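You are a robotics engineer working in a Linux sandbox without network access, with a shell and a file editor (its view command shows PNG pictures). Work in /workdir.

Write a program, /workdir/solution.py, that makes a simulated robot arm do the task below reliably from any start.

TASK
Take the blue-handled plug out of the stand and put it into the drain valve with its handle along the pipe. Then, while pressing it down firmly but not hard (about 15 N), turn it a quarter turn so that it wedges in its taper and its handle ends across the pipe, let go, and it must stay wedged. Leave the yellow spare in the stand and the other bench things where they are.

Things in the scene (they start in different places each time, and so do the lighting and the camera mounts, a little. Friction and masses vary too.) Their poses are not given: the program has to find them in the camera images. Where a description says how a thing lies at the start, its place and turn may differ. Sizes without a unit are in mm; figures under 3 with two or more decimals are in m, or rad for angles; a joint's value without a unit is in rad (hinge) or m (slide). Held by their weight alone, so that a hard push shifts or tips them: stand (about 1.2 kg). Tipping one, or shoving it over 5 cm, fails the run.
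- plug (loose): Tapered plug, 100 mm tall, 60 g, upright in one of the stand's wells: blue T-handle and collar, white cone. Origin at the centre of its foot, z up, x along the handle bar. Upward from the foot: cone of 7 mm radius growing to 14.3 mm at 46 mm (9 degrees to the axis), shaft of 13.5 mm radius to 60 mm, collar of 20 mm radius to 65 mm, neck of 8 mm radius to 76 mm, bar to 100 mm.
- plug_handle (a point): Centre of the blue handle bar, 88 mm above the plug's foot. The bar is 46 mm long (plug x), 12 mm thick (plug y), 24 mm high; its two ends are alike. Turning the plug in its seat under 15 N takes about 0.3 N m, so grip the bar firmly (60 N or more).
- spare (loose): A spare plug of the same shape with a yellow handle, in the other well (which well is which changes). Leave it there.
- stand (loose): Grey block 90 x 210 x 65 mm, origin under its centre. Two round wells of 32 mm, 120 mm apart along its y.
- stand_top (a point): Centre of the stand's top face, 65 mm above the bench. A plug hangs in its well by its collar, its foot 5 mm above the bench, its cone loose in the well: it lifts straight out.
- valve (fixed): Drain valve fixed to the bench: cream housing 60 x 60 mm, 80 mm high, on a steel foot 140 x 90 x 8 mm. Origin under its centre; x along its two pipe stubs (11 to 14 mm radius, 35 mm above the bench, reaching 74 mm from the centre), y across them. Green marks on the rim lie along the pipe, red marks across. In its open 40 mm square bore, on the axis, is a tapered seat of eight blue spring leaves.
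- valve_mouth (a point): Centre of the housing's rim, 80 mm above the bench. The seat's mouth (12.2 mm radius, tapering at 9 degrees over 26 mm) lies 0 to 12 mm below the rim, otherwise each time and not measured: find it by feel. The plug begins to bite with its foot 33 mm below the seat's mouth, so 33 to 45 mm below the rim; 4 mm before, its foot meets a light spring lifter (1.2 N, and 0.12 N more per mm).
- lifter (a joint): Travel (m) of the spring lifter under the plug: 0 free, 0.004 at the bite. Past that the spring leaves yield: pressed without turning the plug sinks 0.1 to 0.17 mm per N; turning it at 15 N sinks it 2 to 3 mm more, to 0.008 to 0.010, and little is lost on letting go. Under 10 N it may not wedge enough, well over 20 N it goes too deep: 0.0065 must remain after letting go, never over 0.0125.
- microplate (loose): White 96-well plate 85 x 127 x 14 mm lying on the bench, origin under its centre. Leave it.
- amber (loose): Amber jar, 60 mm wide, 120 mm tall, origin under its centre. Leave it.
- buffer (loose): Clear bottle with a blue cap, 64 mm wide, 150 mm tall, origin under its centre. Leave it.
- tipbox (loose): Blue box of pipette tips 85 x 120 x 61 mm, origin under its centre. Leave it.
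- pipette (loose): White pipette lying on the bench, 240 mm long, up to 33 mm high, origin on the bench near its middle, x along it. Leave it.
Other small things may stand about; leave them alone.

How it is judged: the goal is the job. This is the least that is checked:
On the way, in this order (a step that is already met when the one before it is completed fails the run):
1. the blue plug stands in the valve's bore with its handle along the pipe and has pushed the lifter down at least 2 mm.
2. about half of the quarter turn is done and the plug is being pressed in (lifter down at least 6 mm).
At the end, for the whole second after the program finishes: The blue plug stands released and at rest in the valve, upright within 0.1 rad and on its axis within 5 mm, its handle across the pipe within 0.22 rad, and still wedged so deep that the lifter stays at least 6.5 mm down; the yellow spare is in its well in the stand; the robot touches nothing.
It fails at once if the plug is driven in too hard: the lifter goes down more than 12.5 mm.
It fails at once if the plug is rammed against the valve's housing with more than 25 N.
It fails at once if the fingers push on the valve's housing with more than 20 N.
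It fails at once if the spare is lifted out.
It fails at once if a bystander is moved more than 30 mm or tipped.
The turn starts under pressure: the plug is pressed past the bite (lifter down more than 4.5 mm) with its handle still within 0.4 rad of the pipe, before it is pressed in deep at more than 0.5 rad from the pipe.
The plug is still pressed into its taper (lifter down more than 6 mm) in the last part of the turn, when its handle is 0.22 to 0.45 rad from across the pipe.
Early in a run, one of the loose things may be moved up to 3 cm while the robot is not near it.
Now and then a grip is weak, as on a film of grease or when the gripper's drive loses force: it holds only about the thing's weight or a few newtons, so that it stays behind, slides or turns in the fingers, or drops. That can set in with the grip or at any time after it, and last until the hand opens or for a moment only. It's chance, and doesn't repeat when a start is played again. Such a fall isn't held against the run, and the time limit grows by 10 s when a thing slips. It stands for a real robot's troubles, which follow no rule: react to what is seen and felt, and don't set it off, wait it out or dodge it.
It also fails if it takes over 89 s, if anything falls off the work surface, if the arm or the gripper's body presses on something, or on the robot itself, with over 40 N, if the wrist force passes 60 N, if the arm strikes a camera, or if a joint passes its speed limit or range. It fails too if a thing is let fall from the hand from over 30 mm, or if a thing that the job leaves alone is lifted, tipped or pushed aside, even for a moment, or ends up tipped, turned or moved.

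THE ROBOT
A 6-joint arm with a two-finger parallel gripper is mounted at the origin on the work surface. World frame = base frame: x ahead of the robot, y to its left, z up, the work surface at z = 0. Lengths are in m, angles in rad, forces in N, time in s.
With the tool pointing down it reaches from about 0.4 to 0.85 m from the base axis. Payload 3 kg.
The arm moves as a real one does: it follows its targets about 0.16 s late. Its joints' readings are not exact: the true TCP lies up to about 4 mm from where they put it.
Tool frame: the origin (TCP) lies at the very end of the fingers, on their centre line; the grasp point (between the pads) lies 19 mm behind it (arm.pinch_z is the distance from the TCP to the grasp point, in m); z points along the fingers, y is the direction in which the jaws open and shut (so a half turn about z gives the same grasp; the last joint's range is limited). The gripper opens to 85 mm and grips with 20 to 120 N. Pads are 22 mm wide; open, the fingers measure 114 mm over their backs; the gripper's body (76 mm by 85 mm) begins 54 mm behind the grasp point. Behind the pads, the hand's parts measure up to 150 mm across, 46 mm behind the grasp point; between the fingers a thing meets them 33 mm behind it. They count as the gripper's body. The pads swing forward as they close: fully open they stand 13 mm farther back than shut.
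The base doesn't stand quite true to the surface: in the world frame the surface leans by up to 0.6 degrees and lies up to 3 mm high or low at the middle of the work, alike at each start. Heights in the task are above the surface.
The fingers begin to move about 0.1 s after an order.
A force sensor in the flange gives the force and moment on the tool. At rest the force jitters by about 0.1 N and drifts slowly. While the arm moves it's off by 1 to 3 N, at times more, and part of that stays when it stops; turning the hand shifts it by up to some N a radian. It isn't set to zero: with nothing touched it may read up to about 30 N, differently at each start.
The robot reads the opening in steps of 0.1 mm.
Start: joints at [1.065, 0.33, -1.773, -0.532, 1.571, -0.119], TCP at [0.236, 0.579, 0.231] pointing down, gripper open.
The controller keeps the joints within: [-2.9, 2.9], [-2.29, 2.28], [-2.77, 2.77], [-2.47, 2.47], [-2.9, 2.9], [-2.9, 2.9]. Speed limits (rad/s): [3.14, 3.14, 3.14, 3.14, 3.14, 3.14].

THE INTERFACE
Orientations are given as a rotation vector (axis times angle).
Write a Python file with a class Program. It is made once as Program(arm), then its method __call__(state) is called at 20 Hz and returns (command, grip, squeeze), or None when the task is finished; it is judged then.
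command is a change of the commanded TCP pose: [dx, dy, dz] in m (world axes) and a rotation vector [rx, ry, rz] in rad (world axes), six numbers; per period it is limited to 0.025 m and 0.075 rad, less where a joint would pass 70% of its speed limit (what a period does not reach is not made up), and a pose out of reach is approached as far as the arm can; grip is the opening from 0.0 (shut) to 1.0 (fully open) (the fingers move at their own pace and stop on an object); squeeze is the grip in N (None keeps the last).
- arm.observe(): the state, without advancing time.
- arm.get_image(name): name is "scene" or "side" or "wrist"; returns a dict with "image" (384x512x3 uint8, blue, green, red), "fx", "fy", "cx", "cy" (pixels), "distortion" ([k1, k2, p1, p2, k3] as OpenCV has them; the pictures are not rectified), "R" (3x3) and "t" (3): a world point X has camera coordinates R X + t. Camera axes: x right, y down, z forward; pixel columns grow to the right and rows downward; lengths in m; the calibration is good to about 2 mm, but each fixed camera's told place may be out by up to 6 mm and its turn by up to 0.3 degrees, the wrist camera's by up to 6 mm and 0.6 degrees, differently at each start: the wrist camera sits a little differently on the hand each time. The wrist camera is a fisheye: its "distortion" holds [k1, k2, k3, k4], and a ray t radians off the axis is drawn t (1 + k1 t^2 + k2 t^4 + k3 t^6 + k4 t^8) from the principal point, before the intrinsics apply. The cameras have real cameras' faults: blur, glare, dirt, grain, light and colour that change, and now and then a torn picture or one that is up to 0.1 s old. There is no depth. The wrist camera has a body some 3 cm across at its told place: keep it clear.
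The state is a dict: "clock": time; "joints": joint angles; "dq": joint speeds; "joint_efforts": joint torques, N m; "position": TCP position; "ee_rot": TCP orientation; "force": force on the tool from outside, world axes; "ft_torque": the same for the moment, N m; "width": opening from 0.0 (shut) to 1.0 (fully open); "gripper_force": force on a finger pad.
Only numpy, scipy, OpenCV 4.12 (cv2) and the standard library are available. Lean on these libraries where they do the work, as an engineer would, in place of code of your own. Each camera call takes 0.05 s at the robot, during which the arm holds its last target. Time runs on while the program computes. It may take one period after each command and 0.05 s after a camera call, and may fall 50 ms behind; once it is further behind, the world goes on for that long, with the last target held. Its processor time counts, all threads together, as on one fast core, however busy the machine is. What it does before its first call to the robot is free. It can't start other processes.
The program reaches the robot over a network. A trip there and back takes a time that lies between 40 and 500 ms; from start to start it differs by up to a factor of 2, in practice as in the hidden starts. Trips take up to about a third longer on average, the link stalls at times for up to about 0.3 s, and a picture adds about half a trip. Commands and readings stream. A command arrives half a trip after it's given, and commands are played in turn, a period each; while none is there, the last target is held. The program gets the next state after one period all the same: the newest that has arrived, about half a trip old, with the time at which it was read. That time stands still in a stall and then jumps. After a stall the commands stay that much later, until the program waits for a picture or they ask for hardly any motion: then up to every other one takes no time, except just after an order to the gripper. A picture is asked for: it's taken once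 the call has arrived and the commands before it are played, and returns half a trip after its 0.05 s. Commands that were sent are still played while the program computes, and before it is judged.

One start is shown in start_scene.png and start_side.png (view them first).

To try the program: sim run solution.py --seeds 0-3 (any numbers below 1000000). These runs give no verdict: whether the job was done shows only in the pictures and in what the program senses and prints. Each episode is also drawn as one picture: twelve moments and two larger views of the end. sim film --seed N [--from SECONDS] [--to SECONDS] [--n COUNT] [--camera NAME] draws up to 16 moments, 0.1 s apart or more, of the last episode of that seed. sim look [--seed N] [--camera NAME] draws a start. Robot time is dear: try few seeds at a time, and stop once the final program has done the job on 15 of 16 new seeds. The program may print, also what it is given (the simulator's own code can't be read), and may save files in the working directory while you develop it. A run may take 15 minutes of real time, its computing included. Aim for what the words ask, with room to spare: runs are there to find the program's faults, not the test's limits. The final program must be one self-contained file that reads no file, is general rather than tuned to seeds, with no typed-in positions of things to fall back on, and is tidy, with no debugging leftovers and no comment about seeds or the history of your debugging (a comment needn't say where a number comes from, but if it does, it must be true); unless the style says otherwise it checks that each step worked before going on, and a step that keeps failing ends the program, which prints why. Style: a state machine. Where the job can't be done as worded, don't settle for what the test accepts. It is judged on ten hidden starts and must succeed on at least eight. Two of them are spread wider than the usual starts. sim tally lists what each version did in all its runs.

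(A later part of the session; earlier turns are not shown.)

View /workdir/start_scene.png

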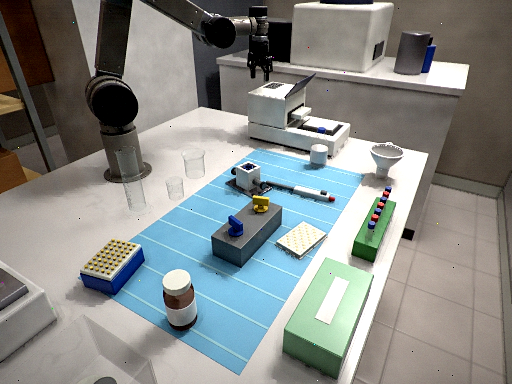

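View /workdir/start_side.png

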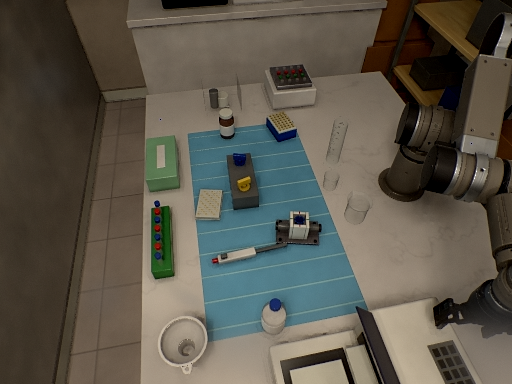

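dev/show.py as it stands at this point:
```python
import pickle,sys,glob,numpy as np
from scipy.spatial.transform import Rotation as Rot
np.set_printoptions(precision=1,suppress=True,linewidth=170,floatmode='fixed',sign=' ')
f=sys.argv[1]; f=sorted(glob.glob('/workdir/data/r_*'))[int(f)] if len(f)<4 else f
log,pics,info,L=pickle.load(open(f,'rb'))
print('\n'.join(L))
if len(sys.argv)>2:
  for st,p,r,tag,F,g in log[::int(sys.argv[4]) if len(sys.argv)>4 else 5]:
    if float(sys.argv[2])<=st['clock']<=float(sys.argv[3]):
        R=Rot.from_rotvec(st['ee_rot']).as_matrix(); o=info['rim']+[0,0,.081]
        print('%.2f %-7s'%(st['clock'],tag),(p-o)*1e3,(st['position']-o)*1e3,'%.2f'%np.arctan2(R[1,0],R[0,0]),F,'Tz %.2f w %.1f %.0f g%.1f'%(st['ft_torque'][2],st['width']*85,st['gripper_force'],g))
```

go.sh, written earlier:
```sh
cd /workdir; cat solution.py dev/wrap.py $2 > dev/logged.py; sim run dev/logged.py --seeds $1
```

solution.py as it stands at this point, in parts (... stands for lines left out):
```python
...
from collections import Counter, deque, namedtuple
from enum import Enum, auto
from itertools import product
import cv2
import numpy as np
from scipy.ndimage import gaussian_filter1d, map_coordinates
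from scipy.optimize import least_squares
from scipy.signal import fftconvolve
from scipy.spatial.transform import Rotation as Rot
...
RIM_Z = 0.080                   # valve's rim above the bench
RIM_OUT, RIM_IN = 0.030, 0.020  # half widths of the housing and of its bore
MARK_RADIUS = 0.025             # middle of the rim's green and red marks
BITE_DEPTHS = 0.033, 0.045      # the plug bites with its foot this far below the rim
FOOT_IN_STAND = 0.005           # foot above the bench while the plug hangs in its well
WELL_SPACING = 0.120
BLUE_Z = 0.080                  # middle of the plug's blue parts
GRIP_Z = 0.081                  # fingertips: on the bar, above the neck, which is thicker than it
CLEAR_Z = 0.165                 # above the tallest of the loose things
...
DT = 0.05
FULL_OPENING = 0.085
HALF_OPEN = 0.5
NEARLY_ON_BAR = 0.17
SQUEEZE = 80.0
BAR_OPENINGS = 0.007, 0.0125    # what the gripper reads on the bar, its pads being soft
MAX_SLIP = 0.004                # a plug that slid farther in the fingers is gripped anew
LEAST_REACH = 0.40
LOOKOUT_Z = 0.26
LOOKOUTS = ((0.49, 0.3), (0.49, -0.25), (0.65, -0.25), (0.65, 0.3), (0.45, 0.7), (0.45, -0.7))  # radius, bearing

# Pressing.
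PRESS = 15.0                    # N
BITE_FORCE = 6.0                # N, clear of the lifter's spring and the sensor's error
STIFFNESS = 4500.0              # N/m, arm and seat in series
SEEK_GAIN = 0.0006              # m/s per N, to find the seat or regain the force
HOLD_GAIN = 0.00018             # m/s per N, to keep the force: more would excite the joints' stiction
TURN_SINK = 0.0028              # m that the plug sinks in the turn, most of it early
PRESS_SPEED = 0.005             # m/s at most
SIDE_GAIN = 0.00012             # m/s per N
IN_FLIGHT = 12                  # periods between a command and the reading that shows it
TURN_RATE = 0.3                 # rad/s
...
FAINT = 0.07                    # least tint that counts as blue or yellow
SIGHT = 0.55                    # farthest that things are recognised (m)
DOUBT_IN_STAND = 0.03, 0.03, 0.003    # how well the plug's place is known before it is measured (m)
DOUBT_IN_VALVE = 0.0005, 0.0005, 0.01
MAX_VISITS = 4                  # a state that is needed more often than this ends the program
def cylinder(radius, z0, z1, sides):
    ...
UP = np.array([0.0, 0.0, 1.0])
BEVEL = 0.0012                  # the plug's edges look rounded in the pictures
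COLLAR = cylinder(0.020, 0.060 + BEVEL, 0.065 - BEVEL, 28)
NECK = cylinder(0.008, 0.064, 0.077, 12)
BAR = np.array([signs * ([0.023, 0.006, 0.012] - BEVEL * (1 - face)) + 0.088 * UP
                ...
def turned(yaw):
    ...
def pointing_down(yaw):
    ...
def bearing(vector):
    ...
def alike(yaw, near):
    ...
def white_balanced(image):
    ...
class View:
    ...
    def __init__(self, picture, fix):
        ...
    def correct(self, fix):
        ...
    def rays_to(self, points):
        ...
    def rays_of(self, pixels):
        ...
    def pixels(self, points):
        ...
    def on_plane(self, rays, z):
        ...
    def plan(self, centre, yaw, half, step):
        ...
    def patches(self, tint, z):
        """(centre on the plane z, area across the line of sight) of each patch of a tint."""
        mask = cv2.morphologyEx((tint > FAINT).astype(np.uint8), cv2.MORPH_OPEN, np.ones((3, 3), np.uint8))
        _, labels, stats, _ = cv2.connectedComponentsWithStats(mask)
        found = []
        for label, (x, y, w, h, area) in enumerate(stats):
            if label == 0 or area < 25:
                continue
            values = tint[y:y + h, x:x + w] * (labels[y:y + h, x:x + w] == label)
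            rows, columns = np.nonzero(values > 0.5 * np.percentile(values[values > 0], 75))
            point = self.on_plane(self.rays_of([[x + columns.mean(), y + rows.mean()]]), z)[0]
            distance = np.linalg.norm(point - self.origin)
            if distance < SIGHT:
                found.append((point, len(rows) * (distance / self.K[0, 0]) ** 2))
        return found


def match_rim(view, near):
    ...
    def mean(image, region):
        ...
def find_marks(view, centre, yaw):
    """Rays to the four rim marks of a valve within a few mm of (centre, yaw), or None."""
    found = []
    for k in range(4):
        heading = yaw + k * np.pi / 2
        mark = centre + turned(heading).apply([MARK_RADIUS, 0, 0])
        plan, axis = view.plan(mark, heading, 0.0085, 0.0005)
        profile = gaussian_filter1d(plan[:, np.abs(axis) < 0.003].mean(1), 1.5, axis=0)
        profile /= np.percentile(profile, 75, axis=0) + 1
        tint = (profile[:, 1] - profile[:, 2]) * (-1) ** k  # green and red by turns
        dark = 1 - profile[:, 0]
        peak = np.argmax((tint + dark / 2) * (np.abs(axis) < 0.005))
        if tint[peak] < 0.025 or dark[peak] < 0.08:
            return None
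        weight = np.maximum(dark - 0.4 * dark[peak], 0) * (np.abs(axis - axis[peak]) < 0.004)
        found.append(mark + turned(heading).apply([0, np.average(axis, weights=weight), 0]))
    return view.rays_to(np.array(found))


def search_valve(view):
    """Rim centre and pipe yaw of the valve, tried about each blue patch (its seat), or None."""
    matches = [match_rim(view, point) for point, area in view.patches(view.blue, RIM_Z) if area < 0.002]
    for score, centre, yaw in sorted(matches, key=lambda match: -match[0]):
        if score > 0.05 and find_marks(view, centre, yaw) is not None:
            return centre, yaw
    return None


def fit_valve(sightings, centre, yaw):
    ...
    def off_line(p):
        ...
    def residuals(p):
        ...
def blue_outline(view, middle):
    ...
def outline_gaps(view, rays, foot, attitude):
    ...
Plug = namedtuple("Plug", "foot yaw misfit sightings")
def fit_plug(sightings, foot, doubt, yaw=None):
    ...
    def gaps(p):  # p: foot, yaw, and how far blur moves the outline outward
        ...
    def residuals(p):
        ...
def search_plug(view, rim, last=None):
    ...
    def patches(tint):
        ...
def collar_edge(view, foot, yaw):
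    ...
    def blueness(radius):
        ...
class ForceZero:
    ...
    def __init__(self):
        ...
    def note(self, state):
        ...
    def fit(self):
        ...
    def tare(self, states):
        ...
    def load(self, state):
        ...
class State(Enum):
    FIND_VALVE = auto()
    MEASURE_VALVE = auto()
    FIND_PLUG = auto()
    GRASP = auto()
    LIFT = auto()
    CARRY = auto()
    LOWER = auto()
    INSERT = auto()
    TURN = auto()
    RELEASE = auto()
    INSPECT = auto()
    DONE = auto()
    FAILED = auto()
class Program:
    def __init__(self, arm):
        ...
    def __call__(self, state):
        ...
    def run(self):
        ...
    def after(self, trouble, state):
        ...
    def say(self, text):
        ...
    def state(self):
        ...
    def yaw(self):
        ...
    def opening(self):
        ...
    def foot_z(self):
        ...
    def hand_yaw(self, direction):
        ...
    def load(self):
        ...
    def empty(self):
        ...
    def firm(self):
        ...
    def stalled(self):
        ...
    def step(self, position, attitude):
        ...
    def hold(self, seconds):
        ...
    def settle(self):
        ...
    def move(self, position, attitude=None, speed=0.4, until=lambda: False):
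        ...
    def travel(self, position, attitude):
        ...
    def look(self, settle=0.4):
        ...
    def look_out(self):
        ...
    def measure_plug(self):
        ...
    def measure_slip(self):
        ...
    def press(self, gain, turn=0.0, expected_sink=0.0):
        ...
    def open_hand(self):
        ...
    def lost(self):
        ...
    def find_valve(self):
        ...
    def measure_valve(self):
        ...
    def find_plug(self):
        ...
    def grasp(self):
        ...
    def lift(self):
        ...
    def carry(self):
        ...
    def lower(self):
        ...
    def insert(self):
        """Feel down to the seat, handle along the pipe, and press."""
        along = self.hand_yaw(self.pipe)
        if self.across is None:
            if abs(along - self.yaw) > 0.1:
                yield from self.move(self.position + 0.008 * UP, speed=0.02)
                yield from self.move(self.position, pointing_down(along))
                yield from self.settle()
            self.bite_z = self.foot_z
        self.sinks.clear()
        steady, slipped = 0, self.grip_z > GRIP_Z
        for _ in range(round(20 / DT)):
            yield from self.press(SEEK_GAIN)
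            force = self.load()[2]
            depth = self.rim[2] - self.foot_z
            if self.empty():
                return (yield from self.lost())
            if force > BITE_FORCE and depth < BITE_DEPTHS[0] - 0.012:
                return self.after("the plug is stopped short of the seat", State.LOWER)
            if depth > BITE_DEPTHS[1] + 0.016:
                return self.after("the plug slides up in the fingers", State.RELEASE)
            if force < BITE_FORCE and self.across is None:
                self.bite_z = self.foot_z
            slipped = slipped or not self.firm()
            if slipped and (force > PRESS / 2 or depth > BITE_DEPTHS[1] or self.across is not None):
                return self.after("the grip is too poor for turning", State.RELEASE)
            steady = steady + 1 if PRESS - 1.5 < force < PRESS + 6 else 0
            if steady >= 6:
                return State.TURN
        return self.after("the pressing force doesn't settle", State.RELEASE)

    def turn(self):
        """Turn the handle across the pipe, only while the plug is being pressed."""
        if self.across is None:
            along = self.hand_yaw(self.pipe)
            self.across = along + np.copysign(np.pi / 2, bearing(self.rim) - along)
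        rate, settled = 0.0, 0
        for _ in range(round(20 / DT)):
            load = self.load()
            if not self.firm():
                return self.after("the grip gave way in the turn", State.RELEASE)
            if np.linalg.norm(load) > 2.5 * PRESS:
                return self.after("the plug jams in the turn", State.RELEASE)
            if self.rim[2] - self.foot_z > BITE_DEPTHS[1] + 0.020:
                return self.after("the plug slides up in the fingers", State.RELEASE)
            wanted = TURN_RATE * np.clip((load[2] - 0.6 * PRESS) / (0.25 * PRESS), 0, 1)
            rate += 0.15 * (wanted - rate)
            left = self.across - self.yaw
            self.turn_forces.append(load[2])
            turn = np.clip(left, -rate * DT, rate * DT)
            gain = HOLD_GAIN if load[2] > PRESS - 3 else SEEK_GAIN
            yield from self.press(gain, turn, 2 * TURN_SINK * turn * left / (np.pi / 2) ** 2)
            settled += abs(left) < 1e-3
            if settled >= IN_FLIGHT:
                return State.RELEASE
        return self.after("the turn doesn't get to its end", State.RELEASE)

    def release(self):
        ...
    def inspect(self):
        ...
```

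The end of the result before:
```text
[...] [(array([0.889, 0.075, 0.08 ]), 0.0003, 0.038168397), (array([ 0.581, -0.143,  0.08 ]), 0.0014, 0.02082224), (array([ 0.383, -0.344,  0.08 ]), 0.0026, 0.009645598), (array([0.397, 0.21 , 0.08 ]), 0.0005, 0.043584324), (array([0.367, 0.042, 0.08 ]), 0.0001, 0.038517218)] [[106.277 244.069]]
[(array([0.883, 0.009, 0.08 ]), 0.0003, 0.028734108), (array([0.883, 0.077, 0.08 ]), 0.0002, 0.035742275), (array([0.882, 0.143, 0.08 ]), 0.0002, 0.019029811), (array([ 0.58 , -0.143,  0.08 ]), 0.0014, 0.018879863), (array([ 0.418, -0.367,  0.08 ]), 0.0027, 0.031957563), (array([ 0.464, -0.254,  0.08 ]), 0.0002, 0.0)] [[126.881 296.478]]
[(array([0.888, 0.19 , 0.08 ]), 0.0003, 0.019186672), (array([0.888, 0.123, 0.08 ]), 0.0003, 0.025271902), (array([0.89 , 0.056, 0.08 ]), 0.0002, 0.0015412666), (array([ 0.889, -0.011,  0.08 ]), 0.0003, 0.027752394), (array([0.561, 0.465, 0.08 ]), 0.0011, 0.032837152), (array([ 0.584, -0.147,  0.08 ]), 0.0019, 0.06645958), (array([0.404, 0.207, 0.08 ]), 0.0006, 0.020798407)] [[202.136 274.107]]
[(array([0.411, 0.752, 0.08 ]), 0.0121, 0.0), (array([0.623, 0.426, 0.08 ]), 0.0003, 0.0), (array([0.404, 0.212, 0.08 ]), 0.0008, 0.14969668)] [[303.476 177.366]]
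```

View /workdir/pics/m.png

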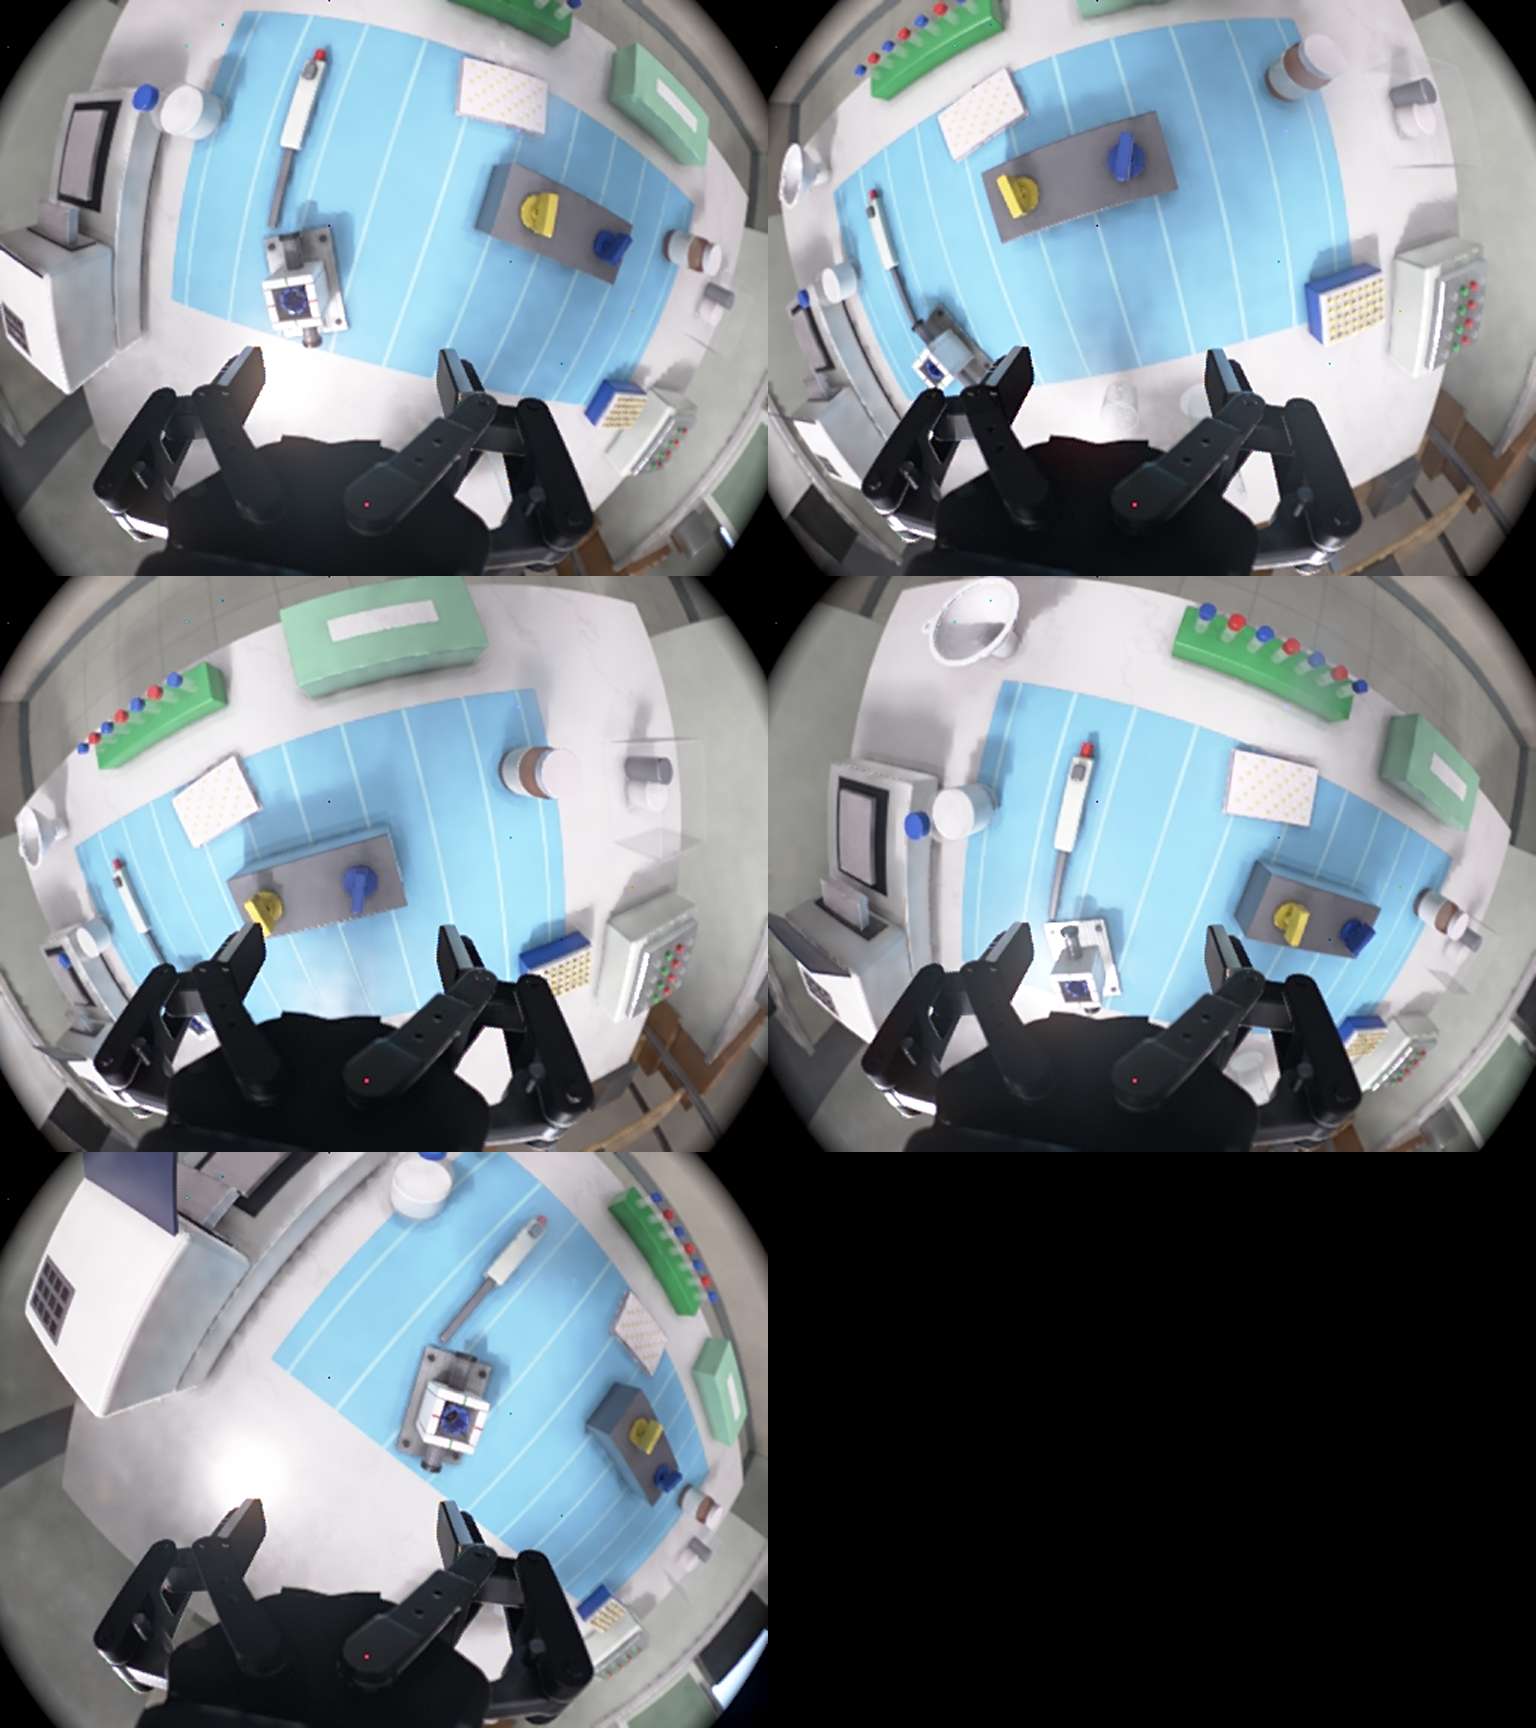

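```bash
cd /workdir; python3 dev/show.py -1 43.8 56 4 | grep -E '^[0-9]' | grep -v inspect; cat > dev/t12.py <<'E'
import pickle,glob,sys
sys.path.insert(0,'/workdir')
from solution import *
np.set_printoptions(precision=2,suppress=True,linewidth=170,legacy='1.25',floatmode='fixed',sign=' ')
def ev(view,centre,yaw):
    o=[]
    for k in range(4):
        heading = yaw + k * np.pi / 2
        mark = centre + turned(heading).apply([MARK_RADIUS, 0, 0])
        plan, axis = view.plan(mark, heading, 0.0085, 0.0005)
        profile = gaussian_filter1d(plan[:, np.abs(axis) < 0.003].mean(1), 1.5, axis=0)
        profile /= np.percentile(profile, 75, axis=0) + 1
        tint = (profile[:, 1] - profile[:, 2]) * (-1) ** k
        dark = 1 - profile[:, 0]
        peak = np.argmax((tint + dark / 2) * (np.abs(axis) < 0.005))
        o.append((tint[peak],dark[peak],axis[peak]*1e3))
    return np.array(o).T
seen=set(); T=[];Fa=[];C=[]
for f in sorted(glob.glob('/workdir/data/r_*')):
    log,pics,I,L=pickle.load(open(f,'rb'))
    key=tuple(np.round(I['rim'][:2],2))
    if key in seen: continue
    seen.add(key)
    for p in pics:
        if p[0] in('find_valve','find_plug'):
            v=View(p[2],np.zeros(6))
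            for q,a in v.patches(v.blue,RIM_Z):
                if a<.002:
                    m=match_rim(v,q); (T if np.linalg.norm(m[1]-I['rim'])<.02 else Fa).append((m[0],ev(v,m[1],m[2]),p[0],np.linalg.norm(m[1]-v.origin)))
        if p[0]=='measure_valve':
            v=View(p[2],np.zeros(6)); m=match_rim(v,I['rim']); C.append((m[0],ev(v,m[1],m[2]),p[0],0))
for n,L,k in (('true',[t for t in T if t[2]=='find_valve'],1),('close',C,1),('false',Fa,-1)):
    print(n,len(L))
    for t in sorted(L,key=lambda t:k*t[0])[:9]: print('  %.3f'%t[0],*t[1],'%.2f'%t[3])
print('false passing loose',[(t[0],*t[1]) for t in Fa if t[0]>.03 and t[1][0].min()>0 and t[1][1].min()>.03])
E
cd dev; python3 t12.py
```

```text
44.00 grasp   [  0.0   0.0 -43.0] [  0.2   0.1 -42.3] 0.44 [-0.1 -0.4 -0.3] Tz 0.00 w 42.5 0 g0.2
44.21 grasp   [  0.0   0.0 -43.0] [  0.2   0.1 -42.4] 0.43 [ 0.3 -0.2  0.2] Tz -0.00 w 42.5 0 g0.2
44.40 grasp   [  0.0   0.0 -43.0] [  0.2   0.1 -42.5] 0.42 [-0.1 -0.8  0.1] Tz 0.00 w 41.1 0 g0.0
44.61 grasp   [  0.0   0.0 -43.0] [  0.2   0.1 -42.5] 0.42 [-0.1 -0.5  0.2] Tz -0.00 w 14.5 0 g0.0
44.81 grasp   [  0.0   0.0 -43.0] [  0.2   0.1 -42.5] 0.42 [ 0.1 -1.9  1.0] Tz 0.03 w 12.1 2 g0.0
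44.99 grasp   [  0.0   0.0 -43.0] [  0.4   0.1 -42.3] 0.42 [-1.8 -0.9  3.2] Tz 0.01 w 10.1 81 g0.0
45.61 insert  [ -0.0   0.0 -44.0] [  0.4   0.2 -42.3] 0.42 [-1.6 -0.9  2.9] Tz -0.01 w 10.1 81 g0.0
45.81 insert  [ -0.0  -0.0 -44.6] [  0.6   0.2 -42.4] 0.42 [-4.6 -1.8  9.7] Tz 0.01 w 10.1 82 g0.0
46.01 insert  [ -0.2  -0.0 -44.1] [  0.8   0.3 -43.0] 0.42 [-6.9 -2.6 16.1] Tz 0.01 w 10.1 83 g0.0
46.20 insert  [ -0.3  -0.1 -44.0] [  0.8   0.3 -43.1] 0.42 [-7.5 -2.7 17.6] Tz -0.00 w 10.1 83 g0.0
46.40 turn    [ -0.5  -0.1 -44.0] [  0.8   0.3 -43.1] 0.42 [-7.7 -2.9 17.5] Tz -0.00 w 10.1 83 g0.0
46.61 turn    [ -0.6  -0.1 -44.2] [  0.8   0.3 -43.1] 0.42 [-7.3 -2.7 17.5] Tz -0.00 w 10.1 83 g0.0
46.80 turn    [ -0.8  -0.2 -44.3] [  0.5   0.2 -43.3] 0.44 [-3.2 -2.2 15.1] Tz -0.08 w 10.1 83 g0.0
46.99 turn    [ -0.8  -0.2 -44.5] [  0.3   0.1 -43.5] 0.48 [-1.5 -0.8 12.8] Tz -0.12 w 10.1 82 g0.0
47.21 turn    [ -0.8  -0.2 -44.7] [  0.1   0.1 -43.6] 0.53 [ 1.5 -0.4 10.7] Tz -0.15 w 10.1 82 g0.0
47.40 turn    [ -0.8  -0.2 -45.2] [  0.1   0.1 -43.6] 0.55 [  1.7   0.8  10.2] Tz -0.13 w 10.1 82 g0.0
47.60 turn    [ -0.8  -0.2 -45.9] [  0.0   0.0 -43.6] 0.59 [ 1.5  0.7  4.5] Tz -0.15 w 10.1 81 g0.0
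47.80 turn    [ -0.8  -0.2 -46.3] [  0.2   0.1 -43.6] 0.63 [-0.1 -0.1 11.9] Tz -0.12 w 10.1 82 g0.0
48.01 turn    [ -0.8  -0.2 -46.2] [  0.6   0.2 -43.9] 0.67 [-5.4 -2.3 19.6] Tz -0.11 w 10.1 83 g0.0
48.21 turn    [ -0.9  -0.3 -46.0] [  0.9   0.3 -44.1] 0.69 [-9.2 -3.2 23.5] Tz -0.11 w 10.1 84 g0.0
48.41 turn    [ -1.1  -0.3 -45.9] [  0.6   0.2 -44.4] 0.71 [-5.4 -2.9 23.5] Tz -0.13 w 10.1 84 g0.0
48.61 turn    [ -1.2  -0.4 -46.0] [  0.4   0.2 -44.6] 0.74 [-3.0 -1.9 17.9] Tz -0.19 w 10.1 83 g0.0
48.80 turn    [ -1.2  -0.4 -46.1] [  0.3   0.1 -44.7] 0.79 [-0.5 -1.1 16.4] Tz -0.21 w 10.1 83 g0.0
49.00 turn    [ -1.2  -0.4 -46.3] [  0.1   0.1 -44.7] 0.84 [ 0.1 -0.1 13.9] Tz -0.21 w 10.1 83 g0.0
49.21 turn    [ -1.2  -0.4 -46.5] [  0.0   0.1 -44.8] 0.90 [  1.6   0.9  12.4] Tz -0.21 w 10.1 82 g0.0
49.41 turn    [ -1.2  -0.4 -46.7] [ -0.0   0.0 -44.9] 0.96 [  2.6   1.3  11.8] Tz -0.23 w 10.1 82 g0.0
49.61 release [ -1.2  -0.4 -46.9] [ -0.1   0.1 -44.9] 1.02 [ 3.5  0.8  7.6] Tz -0.23 w 10.1 82 g0.5
49.78 release [ -1.2  -0.4 -46.9] [ -0.1   0.1 -44.8] 1.07 [ 2.8  0.2  9.2] Tz -0.24 w 10.1 82 g0.5
50.00 release [ -1.2  -0.4 -46.9] [ -0.7  -0.1 -45.9] 1.12 [ 0.1 -0.8 -0.4] Tz -0.01 w 20.8 0 g0.5
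52.08 grasp   [-0.0 -0.0  2.5] [ 0.0  0.4  9.3] 1.13 [ 0.1 -0.7 -0.5] Tz -0.01 w 42.5 0 g0.5
52.29 grasp   [ -0.0  -0.0 -18.4] [ 0.1  0.4  9.6] 1.13 [ 0.2 -0.9 -0.4] Tz 0.02 w 42.5 0 g0.5
52.49 grasp   [ -0.0  -0.0 -39.4] [ 3.1  1.5  1.4] 1.13 [ 0.1 -0.6 -0.1] Tz -0.01 w 42.5 0 g0.5
52.69 grasp   [ -0.0  -0.0 -45.9] [  3.3   1.5 -20.1] 1.11 [-0.0  0.0 -0.3] Tz -0.01 w 42.5 0 g0.5
52.88 grasp   [ -0.0  -0.0 -45.9] [  3.3   1.5 -36.0] 1.11 [ 0.4 -0.5 -0.9] Tz 0.01 w 42.5 0 g0.5
53.09 grasp   [ -0.0  -0.0 -45.9] [  1.4   0.9 -43.2] 1.10 [ 0.1 -0.8 -0.5] Tz 0.01 w 42.5 0 g0.5
53.54 grasp   [ -0.0  -0.0 -45.7] [  0.2   0.5 -45.2] 1.10 [ 0.2  0.2 -0.0] Tz -0.00 w 42.5 0 g0.5
53.75 grasp   [ -0.0  -0.0 -45.5] [  0.1   0.5 -45.3] 1.10 [ 0.3  0.1  0.2] Tz -0.00 w 42.5 0 g0.5
53.93 grasp   [  0.0   0.0 -45.5] [  0.1   0.4 -45.3] 1.10 [ 0.5  0.2  0.1] Tz -0.01 w 42.5 0 g0.2
54.14 grasp   [  0.0   0.0 -45.5] [  0.1   0.5 -45.3] 1.10 [ 0.3  0.1 -0.1] Tz 0.00 w 34.3 0 g0.2
54.35 grasp   [  0.0   0.0 -45.5] [  0.1   0.5 -45.3] 1.10 [ 0.2  0.2  0.1] Tz -0.01 w 14.5 0 g0.0
54.53 grasp   [  0.0   0.0 -45.5] [  0.3   0.4 -45.1] 1.10 [-1.2 -1.7 21.0] Tz 0.09 w 10.1 82 g0.0
54.74 grasp   [  0.0   0.0 -45.5] [  0.3   0.5 -45.1] 1.10 [-1.5 -1.8 22.1] Tz 0.09 w 10.1 82 g0.0
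55.20 insert  [ -0.0  -0.0 -45.5] [  0.3   0.4 -45.1] 1.10 [-1.3 -1.7 21.9] Tz 0.10 w 10.1 82 g0.0
55.40 insert  [ -0.0  -0.0 -45.5] [  0.3   0.4 -45.1] 1.10 [-1.5 -1.7 22.0] Tz 0.08 w 10.1 82 g0.0
55.59 insert  [ -0.0  -0.0 -45.5] [  0.3   0.4 -45.1] 1.10 [-1.6 -1.9 22.0] Tz 0.10 w 10.1 82 g0.0
55.78 insert  [ -0.0  -0.1 -45.5] [  0.3   0.5 -45.1] 1.10 [-1.5 -1.7 22.1] Tz 0.10 w 10.1 82 g0.0
56.00 insert  [ -0.1  -0.1 -45.5] [  0.3   0.4 -45.1] 1.10 [-1.6 -1.7 22.0] Tz 0.08 w 10.1 82 g0.0
true 18
  0.021 [ 0.01  0.03  0.01  0.04] [ 0.03  0.05  0.08  0.05] [ 1.50  0.50  0.50  1.50] 0.44
  0.044 [ 0.11  0.01  0.01  0.08] [ 0.08  0.05  0.09  0.16] [ 4.50 -4.50  1.50 -1.00] 0.51
  0.068 [ 0.07  0.10  0.01  0.12] [ 0.21  0.16  0.13  0.16] [ 1.50  2.00  1.00  0.00] 0.36
  0.112 [ 0.08  0.11  0.10  0.16] [ 0.34  0.26  0.26  0.36] [ 1.00  2.50  2.00  1.00] 0.34
  0.141 [ 0.08  0.15  0.09  0.17] [ 0.29  0.36  0.33  0.34] [ 2.50  1.00 -0.50  0.50] 0.33
  0.142 [ 0.07  0.19  0.07  0.15] [ 0.24  0.29  0.27  0.26] [-2.00 -0.50 -0.50 -1.50] 0.32
  0.150 [ 0.10  0.16  0.09  0.16] [ 0.25  0.28  0.22  0.27] [ 1.00  1.50  1.50  1.00] 0.35
  0.166 [ 0.04  0.14  0.10  0.10] [ 0.31  0.37  0.35  0.34] [-2.00 -1.00  0.00 -1.00] 0.37
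  0.170 [ 0.08  0.18  0.07  0.16] [ 0.30  0.35  0.40  0.34] [ 2.50  1.50  1.00  1.50] 0.33
close 60
  0.075 [ 0.09  0.10  0.10  0.18] [ 0.16  0.20  0.24  0.32] [ 2.00  2.50  1.00  0.50] 0.00
  0.082 [ 0.10  0.12  0.09  0.20] [ 0.30  0.24  0.22  0.40] [ 2.00  1.50  0.50  1.50] 0.00
  0.090 [ 0.11  0.14  0.02  0.18] [ 0.26  0.22  0.10  0.25] [ 1.50  2.00  0.50  0.50] 0.00
  0.144 [ 0.10  0.24  0.09  0.15] [ 0.36  0.43  0.35  0.29] [ 0.00  0.50  1.50  1.00] 0.00
  0.151 [ 0.10  0.24  0.08  0.25] [ 0.33  0.31  0.28  0.34] [-1.50 -1.00 -0.50 -1.50] 0.00
  0.159 [ 0.09  0.29  0.10  0.20] [ 0.30  0.36  0.32  0.31] [-1.50 -0.50 -1.00 -1.50] 0.00
  0.162 [ 0.15  0.24  0.14  0.24] [ 0.36  0.35  0.37  0.41] [ 2.00  1.50  1.00  1.50] 0.00
  0.163 [ 0.11  0.27  0.09  0.25] [ 0.36  0.35  0.30  0.37] [-1.00 -0.50 -1.00 -2.00] 0.00
  0.164 [ 0.14  0.24  0.12  0.22] [ 0.45  0.49  0.38  0.44] [-1.00 -1.50 -1.00  0.00] 0.00
false 157
  0.234 [ 0.25 -0.00  0.23 -0.00] [ 0.04  0.02  0.09  0.11] [ 0.50  4.50  1.00 -4.50] 0.49
  0.142 [ 0.13  0.00  0.11  0.01] [ 0.06  0.16  0.08  0.05] [-4.50 -4.50  1.50  3.50] 0.49
  0.139 [ 0.50 -0.01  0.01 -0.02] [ 0.26  0.08  0.19  0.05] [-3.50  4.50 -1.50 -2.00] 0.27
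  0.133 [ 0.32  0.01  0.02 -0.00] [ 0.28  0.12  0.12  0.04] [ 1.00  3.00 -4.50  4.50] 0.50
  0.118 [ 0.06  0.03  0.02  0.01] [ 0.05  0.17  0.19  0.09] [-1.00 -4.50  4.50  4.50] 0.51
  0.111 [-0.00 -0.00  0.36  0.00] [ 0.09  0.05  0.04  0.27] [-0.50 -2.50 -0.50  4.50] 0.38
  0.107 [ 0.01 -0.01  0.17 -0.00] [ 0.06  0.07  0.04  0.16] [-4.50 -4.50 -0.50 -2.50] 0.24
  0.103 [-0.02 -0.00  0.02  0.02] [ 0.22  0.03  0.03  0.06] [-4.50 -4.50 -4.50  4.50] 0.50
  0.091 [ 0.11 -0.00  0.04  0.00] [ 0.05  0.22  0.02  0.08] [ 0.50  0.50 -4.50  4.50] 0.45
false passing loose [(0.1176996, array([ 0.06,  0.03,  0.02,  0.01]), array([ 0.05,  0.17,  0.19,  0.09]), array([-1.00, -4.50,  4.50,  4.50])), (0.031131197, array([ 0.00,  0.03,  0.03,  0.06]), array([ 0.03,  0.25,  0.05,  0.04]), array([-1.50,  4.50, -4.50,  3.50])), (0.1418127, array([ 0.13,  0.00,  0.11,  0.01]), array([ 0.06,  0.16,  0.08,  0.05]), array([-4.50, -4.50,  1.50,  3.50])), (0.03182336, array([ 0.16,  0.02,  0.10,  0.02]), array([ 0.25,  0.10,  0.16,  0.17]), array([-1.50,  4.50,  1.50,  1.00]))]
```

```bash
cd /workdir; cp dev/v2.py solution.py; python3 - <<'E'
s=open('solution.py').read()
def rep(a,b,n=1):
    global s
    assert s.count(a)==n,(a,s.count(a))
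    s=s.replace(a,b)
rep("if PRESS - 1.5 < force < PRESS + 6 else 0","if force > PRESS - 1.5 else 0")
rep("gain = HOLD_GAIN if load[2] > PRESS - 3 else SEEK_GAIN","gain = HOLD_GAIN if load[2] > PRESS - 3 else 2 * HOLD_GAIN")
rep("to find the seat or regain the force","to find the seat")
rep('''    found = []
    for k in range(4):''','''    found, tints = [], []
    for k in range(4):''')
rep('''        if tint[peak] < 0.025 or dark[peak] < 0.08:
            return None
''','''        if tint[peak] < -0.01 or dark[peak] < 0.05:
            return None
        tints.append(tint[peak])
''')
rep('''    return view.rays_to(np.array(found))
''','''    return view.rays_to(np.array(found)) if sorted(tints)[1] > 0.04 else None  # glare may bleach one
''')
rep("if score > 0.05 and","if score > 0.03 and")
open('solution.py','w').write(s)
E
cat > dev/t13.py <<'E'
import pickle,glob,sys,collections
sys.path.insert(0,'/workdir')
from solution import *
C=collections.Counter(); seen=set()
for f in sorted(glob.glob('/workdir/data/r_*')):
    log,pics,I,L=pickle.load(open(f,'rb'))
    key=tuple(np.round(I['rim'][:2],2))
    if key in seen: continue
    seen.add(key)
    for i,p in enumerate(pics):
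        if p[0] in('find_valve','find_plug','measure_valve'):
            r=search_valve(View(p[2],np.zeros(6)))
            C[p[0] if i else 'first', 'none' if r is None else 'ok' if np.linalg.norm(r[0]-I['rim'])<.02 and abs(alike(r[1],I['pipe'])-I['pipe'])<.2 else 'WRONG']+=1
print(C)
E
python3 dev/t13.py; bash dev/go.sh 103 dev/f1.py
```

```text
Counter({('measure_valve', 'ok'): 60, ('find_plug', 'none'): 16, ('first', 'ok'): 15, ('find_plug', 'ok'): 4, ('find_valve', 'none'): 3, ('find_valve', 'ok'): 1})
seed 103: ran (56.31 s, 0.14 s of it while the program computed)
  peaks (forces smoothed over 0.04 s; joint_speed as a share of its limit): {'wrist_N': 24.27, 'joint_speed': 0.51}
  printed:
    30.3 s: the grip is too poor for turning; next RELEASE
    35.5 s: poor grip: 3 N at 11.8 mm
    41.7 s: the grip gave way in the turn; next RELEASE
    44.2 s: the handle is not yet across the pipe; next GRASP
    Done: turned under 14.5 N; the plug is seen 3.6 mm past the bite, its handle 0.01 rad from across the pipe.
    /workdir/data/r_92219395.pkl find_valve@0.4 measure_valve@3.0 find_plug@10.8 grasp@13.6 lift@16.5 carry@17.7 lower@20.0 insert@22.7 release@30.3 inspect@30.8 grasp@32.6 insert@37.5 turn@38.4 release@41.7 inspect@42.2 grasp@44.2 insert@47.3 turn@47.6 release@52.5 inspect@53.0
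    turn Fz 2.7..21.9 mean 14.5 side max 10.9 | bite depth 42.3, past bite: start 0.3 end 3.6 seen 3.6 | xy 0.1 yaw err -0.010 | rim [0.4056 0.2132 0.0824]
seed 103 drawn, picture: /workdir/pics/film_43_103.png
1 run
```

```bash
cd /workdir; sim run solution.py --seeds 200-207
```

```text
seed 200: ran (34.33 s, 0.05 s of it while the program computed)
  peaks (forces smoothed over 0.04 s; joint_speed as a share of its limit): {'wrist_N': 2.01, 'joint_speed': 0.62}
  printed:
    16.9 s: the plug is not where it was seen; next FIND_PLUG
    22.2 s: the plug is not where it was seen; next FIND_PLUG
    27.5 s: the plug is not where it was seen; next FIND_PLUG
    32.8 s: the plug is not where it was seen; next FIND_PLUG
    Giving up: FIND_PLUG keeps failing: the plug is not where it was seen.
seed 201: ran (40.48 s, 0.09 s of it while the program computed)
  peaks (forces smoothed over 0.04 s; joint_speed as a share of its limit): {'wrist_N': 15.64, 'joint_speed': 0.59}
  printed:
    Done: turned under 14.4 N; the plug is seen 6.0 mm past the bite, its handle 0.04 rad from across the pipe.
seed 202: ran (38.93 s, 0.09 s of it while the program computed)
  peaks (forces smoothed over 0.04 s; joint_speed as a share of its limit): {'wrist_N': 15.41, 'joint_speed': 0.59}
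  printed:
    Done: turned under 14.5 N; the plug is seen 4.8 mm past the bite, its handle 0.03 rad from across the pipe.
seed 203: ran (46.78 s)
  peaks (forces smoothed over 0.04 s; joint_speed as a share of its limit): {'wrist_N': 21.85, 'joint_speed': 0.49}
  printed:
    18.7 s: poor grip: 1 N at 12.0 mm
    Done: turned under 14.5 N; the plug is seen 3.9 mm past the bite, its handle 0.00 rad from across the pipe.
seed 204: ran (41.56 s, 0.17 s of it while the program computed)
  peaks (forces smoothed over 0.04 s; joint_speed as a share of its limit): {'wrist_N': 18.2, 'joint_speed': 0.62}
  printed:
    Done: turned under 14.5 N; the plug is seen 4.2 mm past the bite, its handle 0.01 rad from across the pipe.
seed 205: ran (50.78 s, 0.4 s of it while the program computed)
  peaks (forces smoothed over 0.04 s; joint_speed as a share of its limit): {'wrist_N': 15.79, 'joint_speed': 0.52}
  printed:
    20.0 s: the grip is weak, so the plug was put back; next FIND_PLUG
    Done: turned under 14.7 N; the plug is seen 5.6 mm past the bite, its handle 0.01 rad from across the pipe.
seed 206: ran (40.95 s, 0.11 s of it while the program computed)
  peaks (forces smoothed over 0.04 s; joint_speed as a share of its limit): {'wrist_N': 19.11, 'joint_speed': 0.64}
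  printed:
    Done: turned under 14.5 N; the plug is seen 4.1 mm past the bite, its handle 0.01 rad from across the pipe.
seed 207: ran (40.21 s, 0.06 s of it while the program computed)
  peaks (forces smoothed over 0.04 s; joint_speed as a share of its limit): {'wrist_N': 15.23, 'joint_speed': 0.5}
  printed:
    Done: turned under 14.6 N; the plug is seen 5.5 mm past the bite, its handle 0.01 rad from across the pipe.
seed 200 drawn, picture: /workdir/pics/film_51_200.png
seed 201 drawn, picture: /workdir/pics/film_51_201.png
seed 202 drawn, picture: /workdir/pics/film_51_202.png
seed 203 drawn, picture: /workdir/pics/film_51_203.png
seed 204 drawn, picture: /workdir/pics/film_51_204.png
seed 205 drawn, picture: /workdir/pics/film_51_205.png
seed 206 drawn, picture: /workdir/pics/film_51_206.png
seed 207 drawn, picture: /workdir/pics/film_51_207.png
8 run
```

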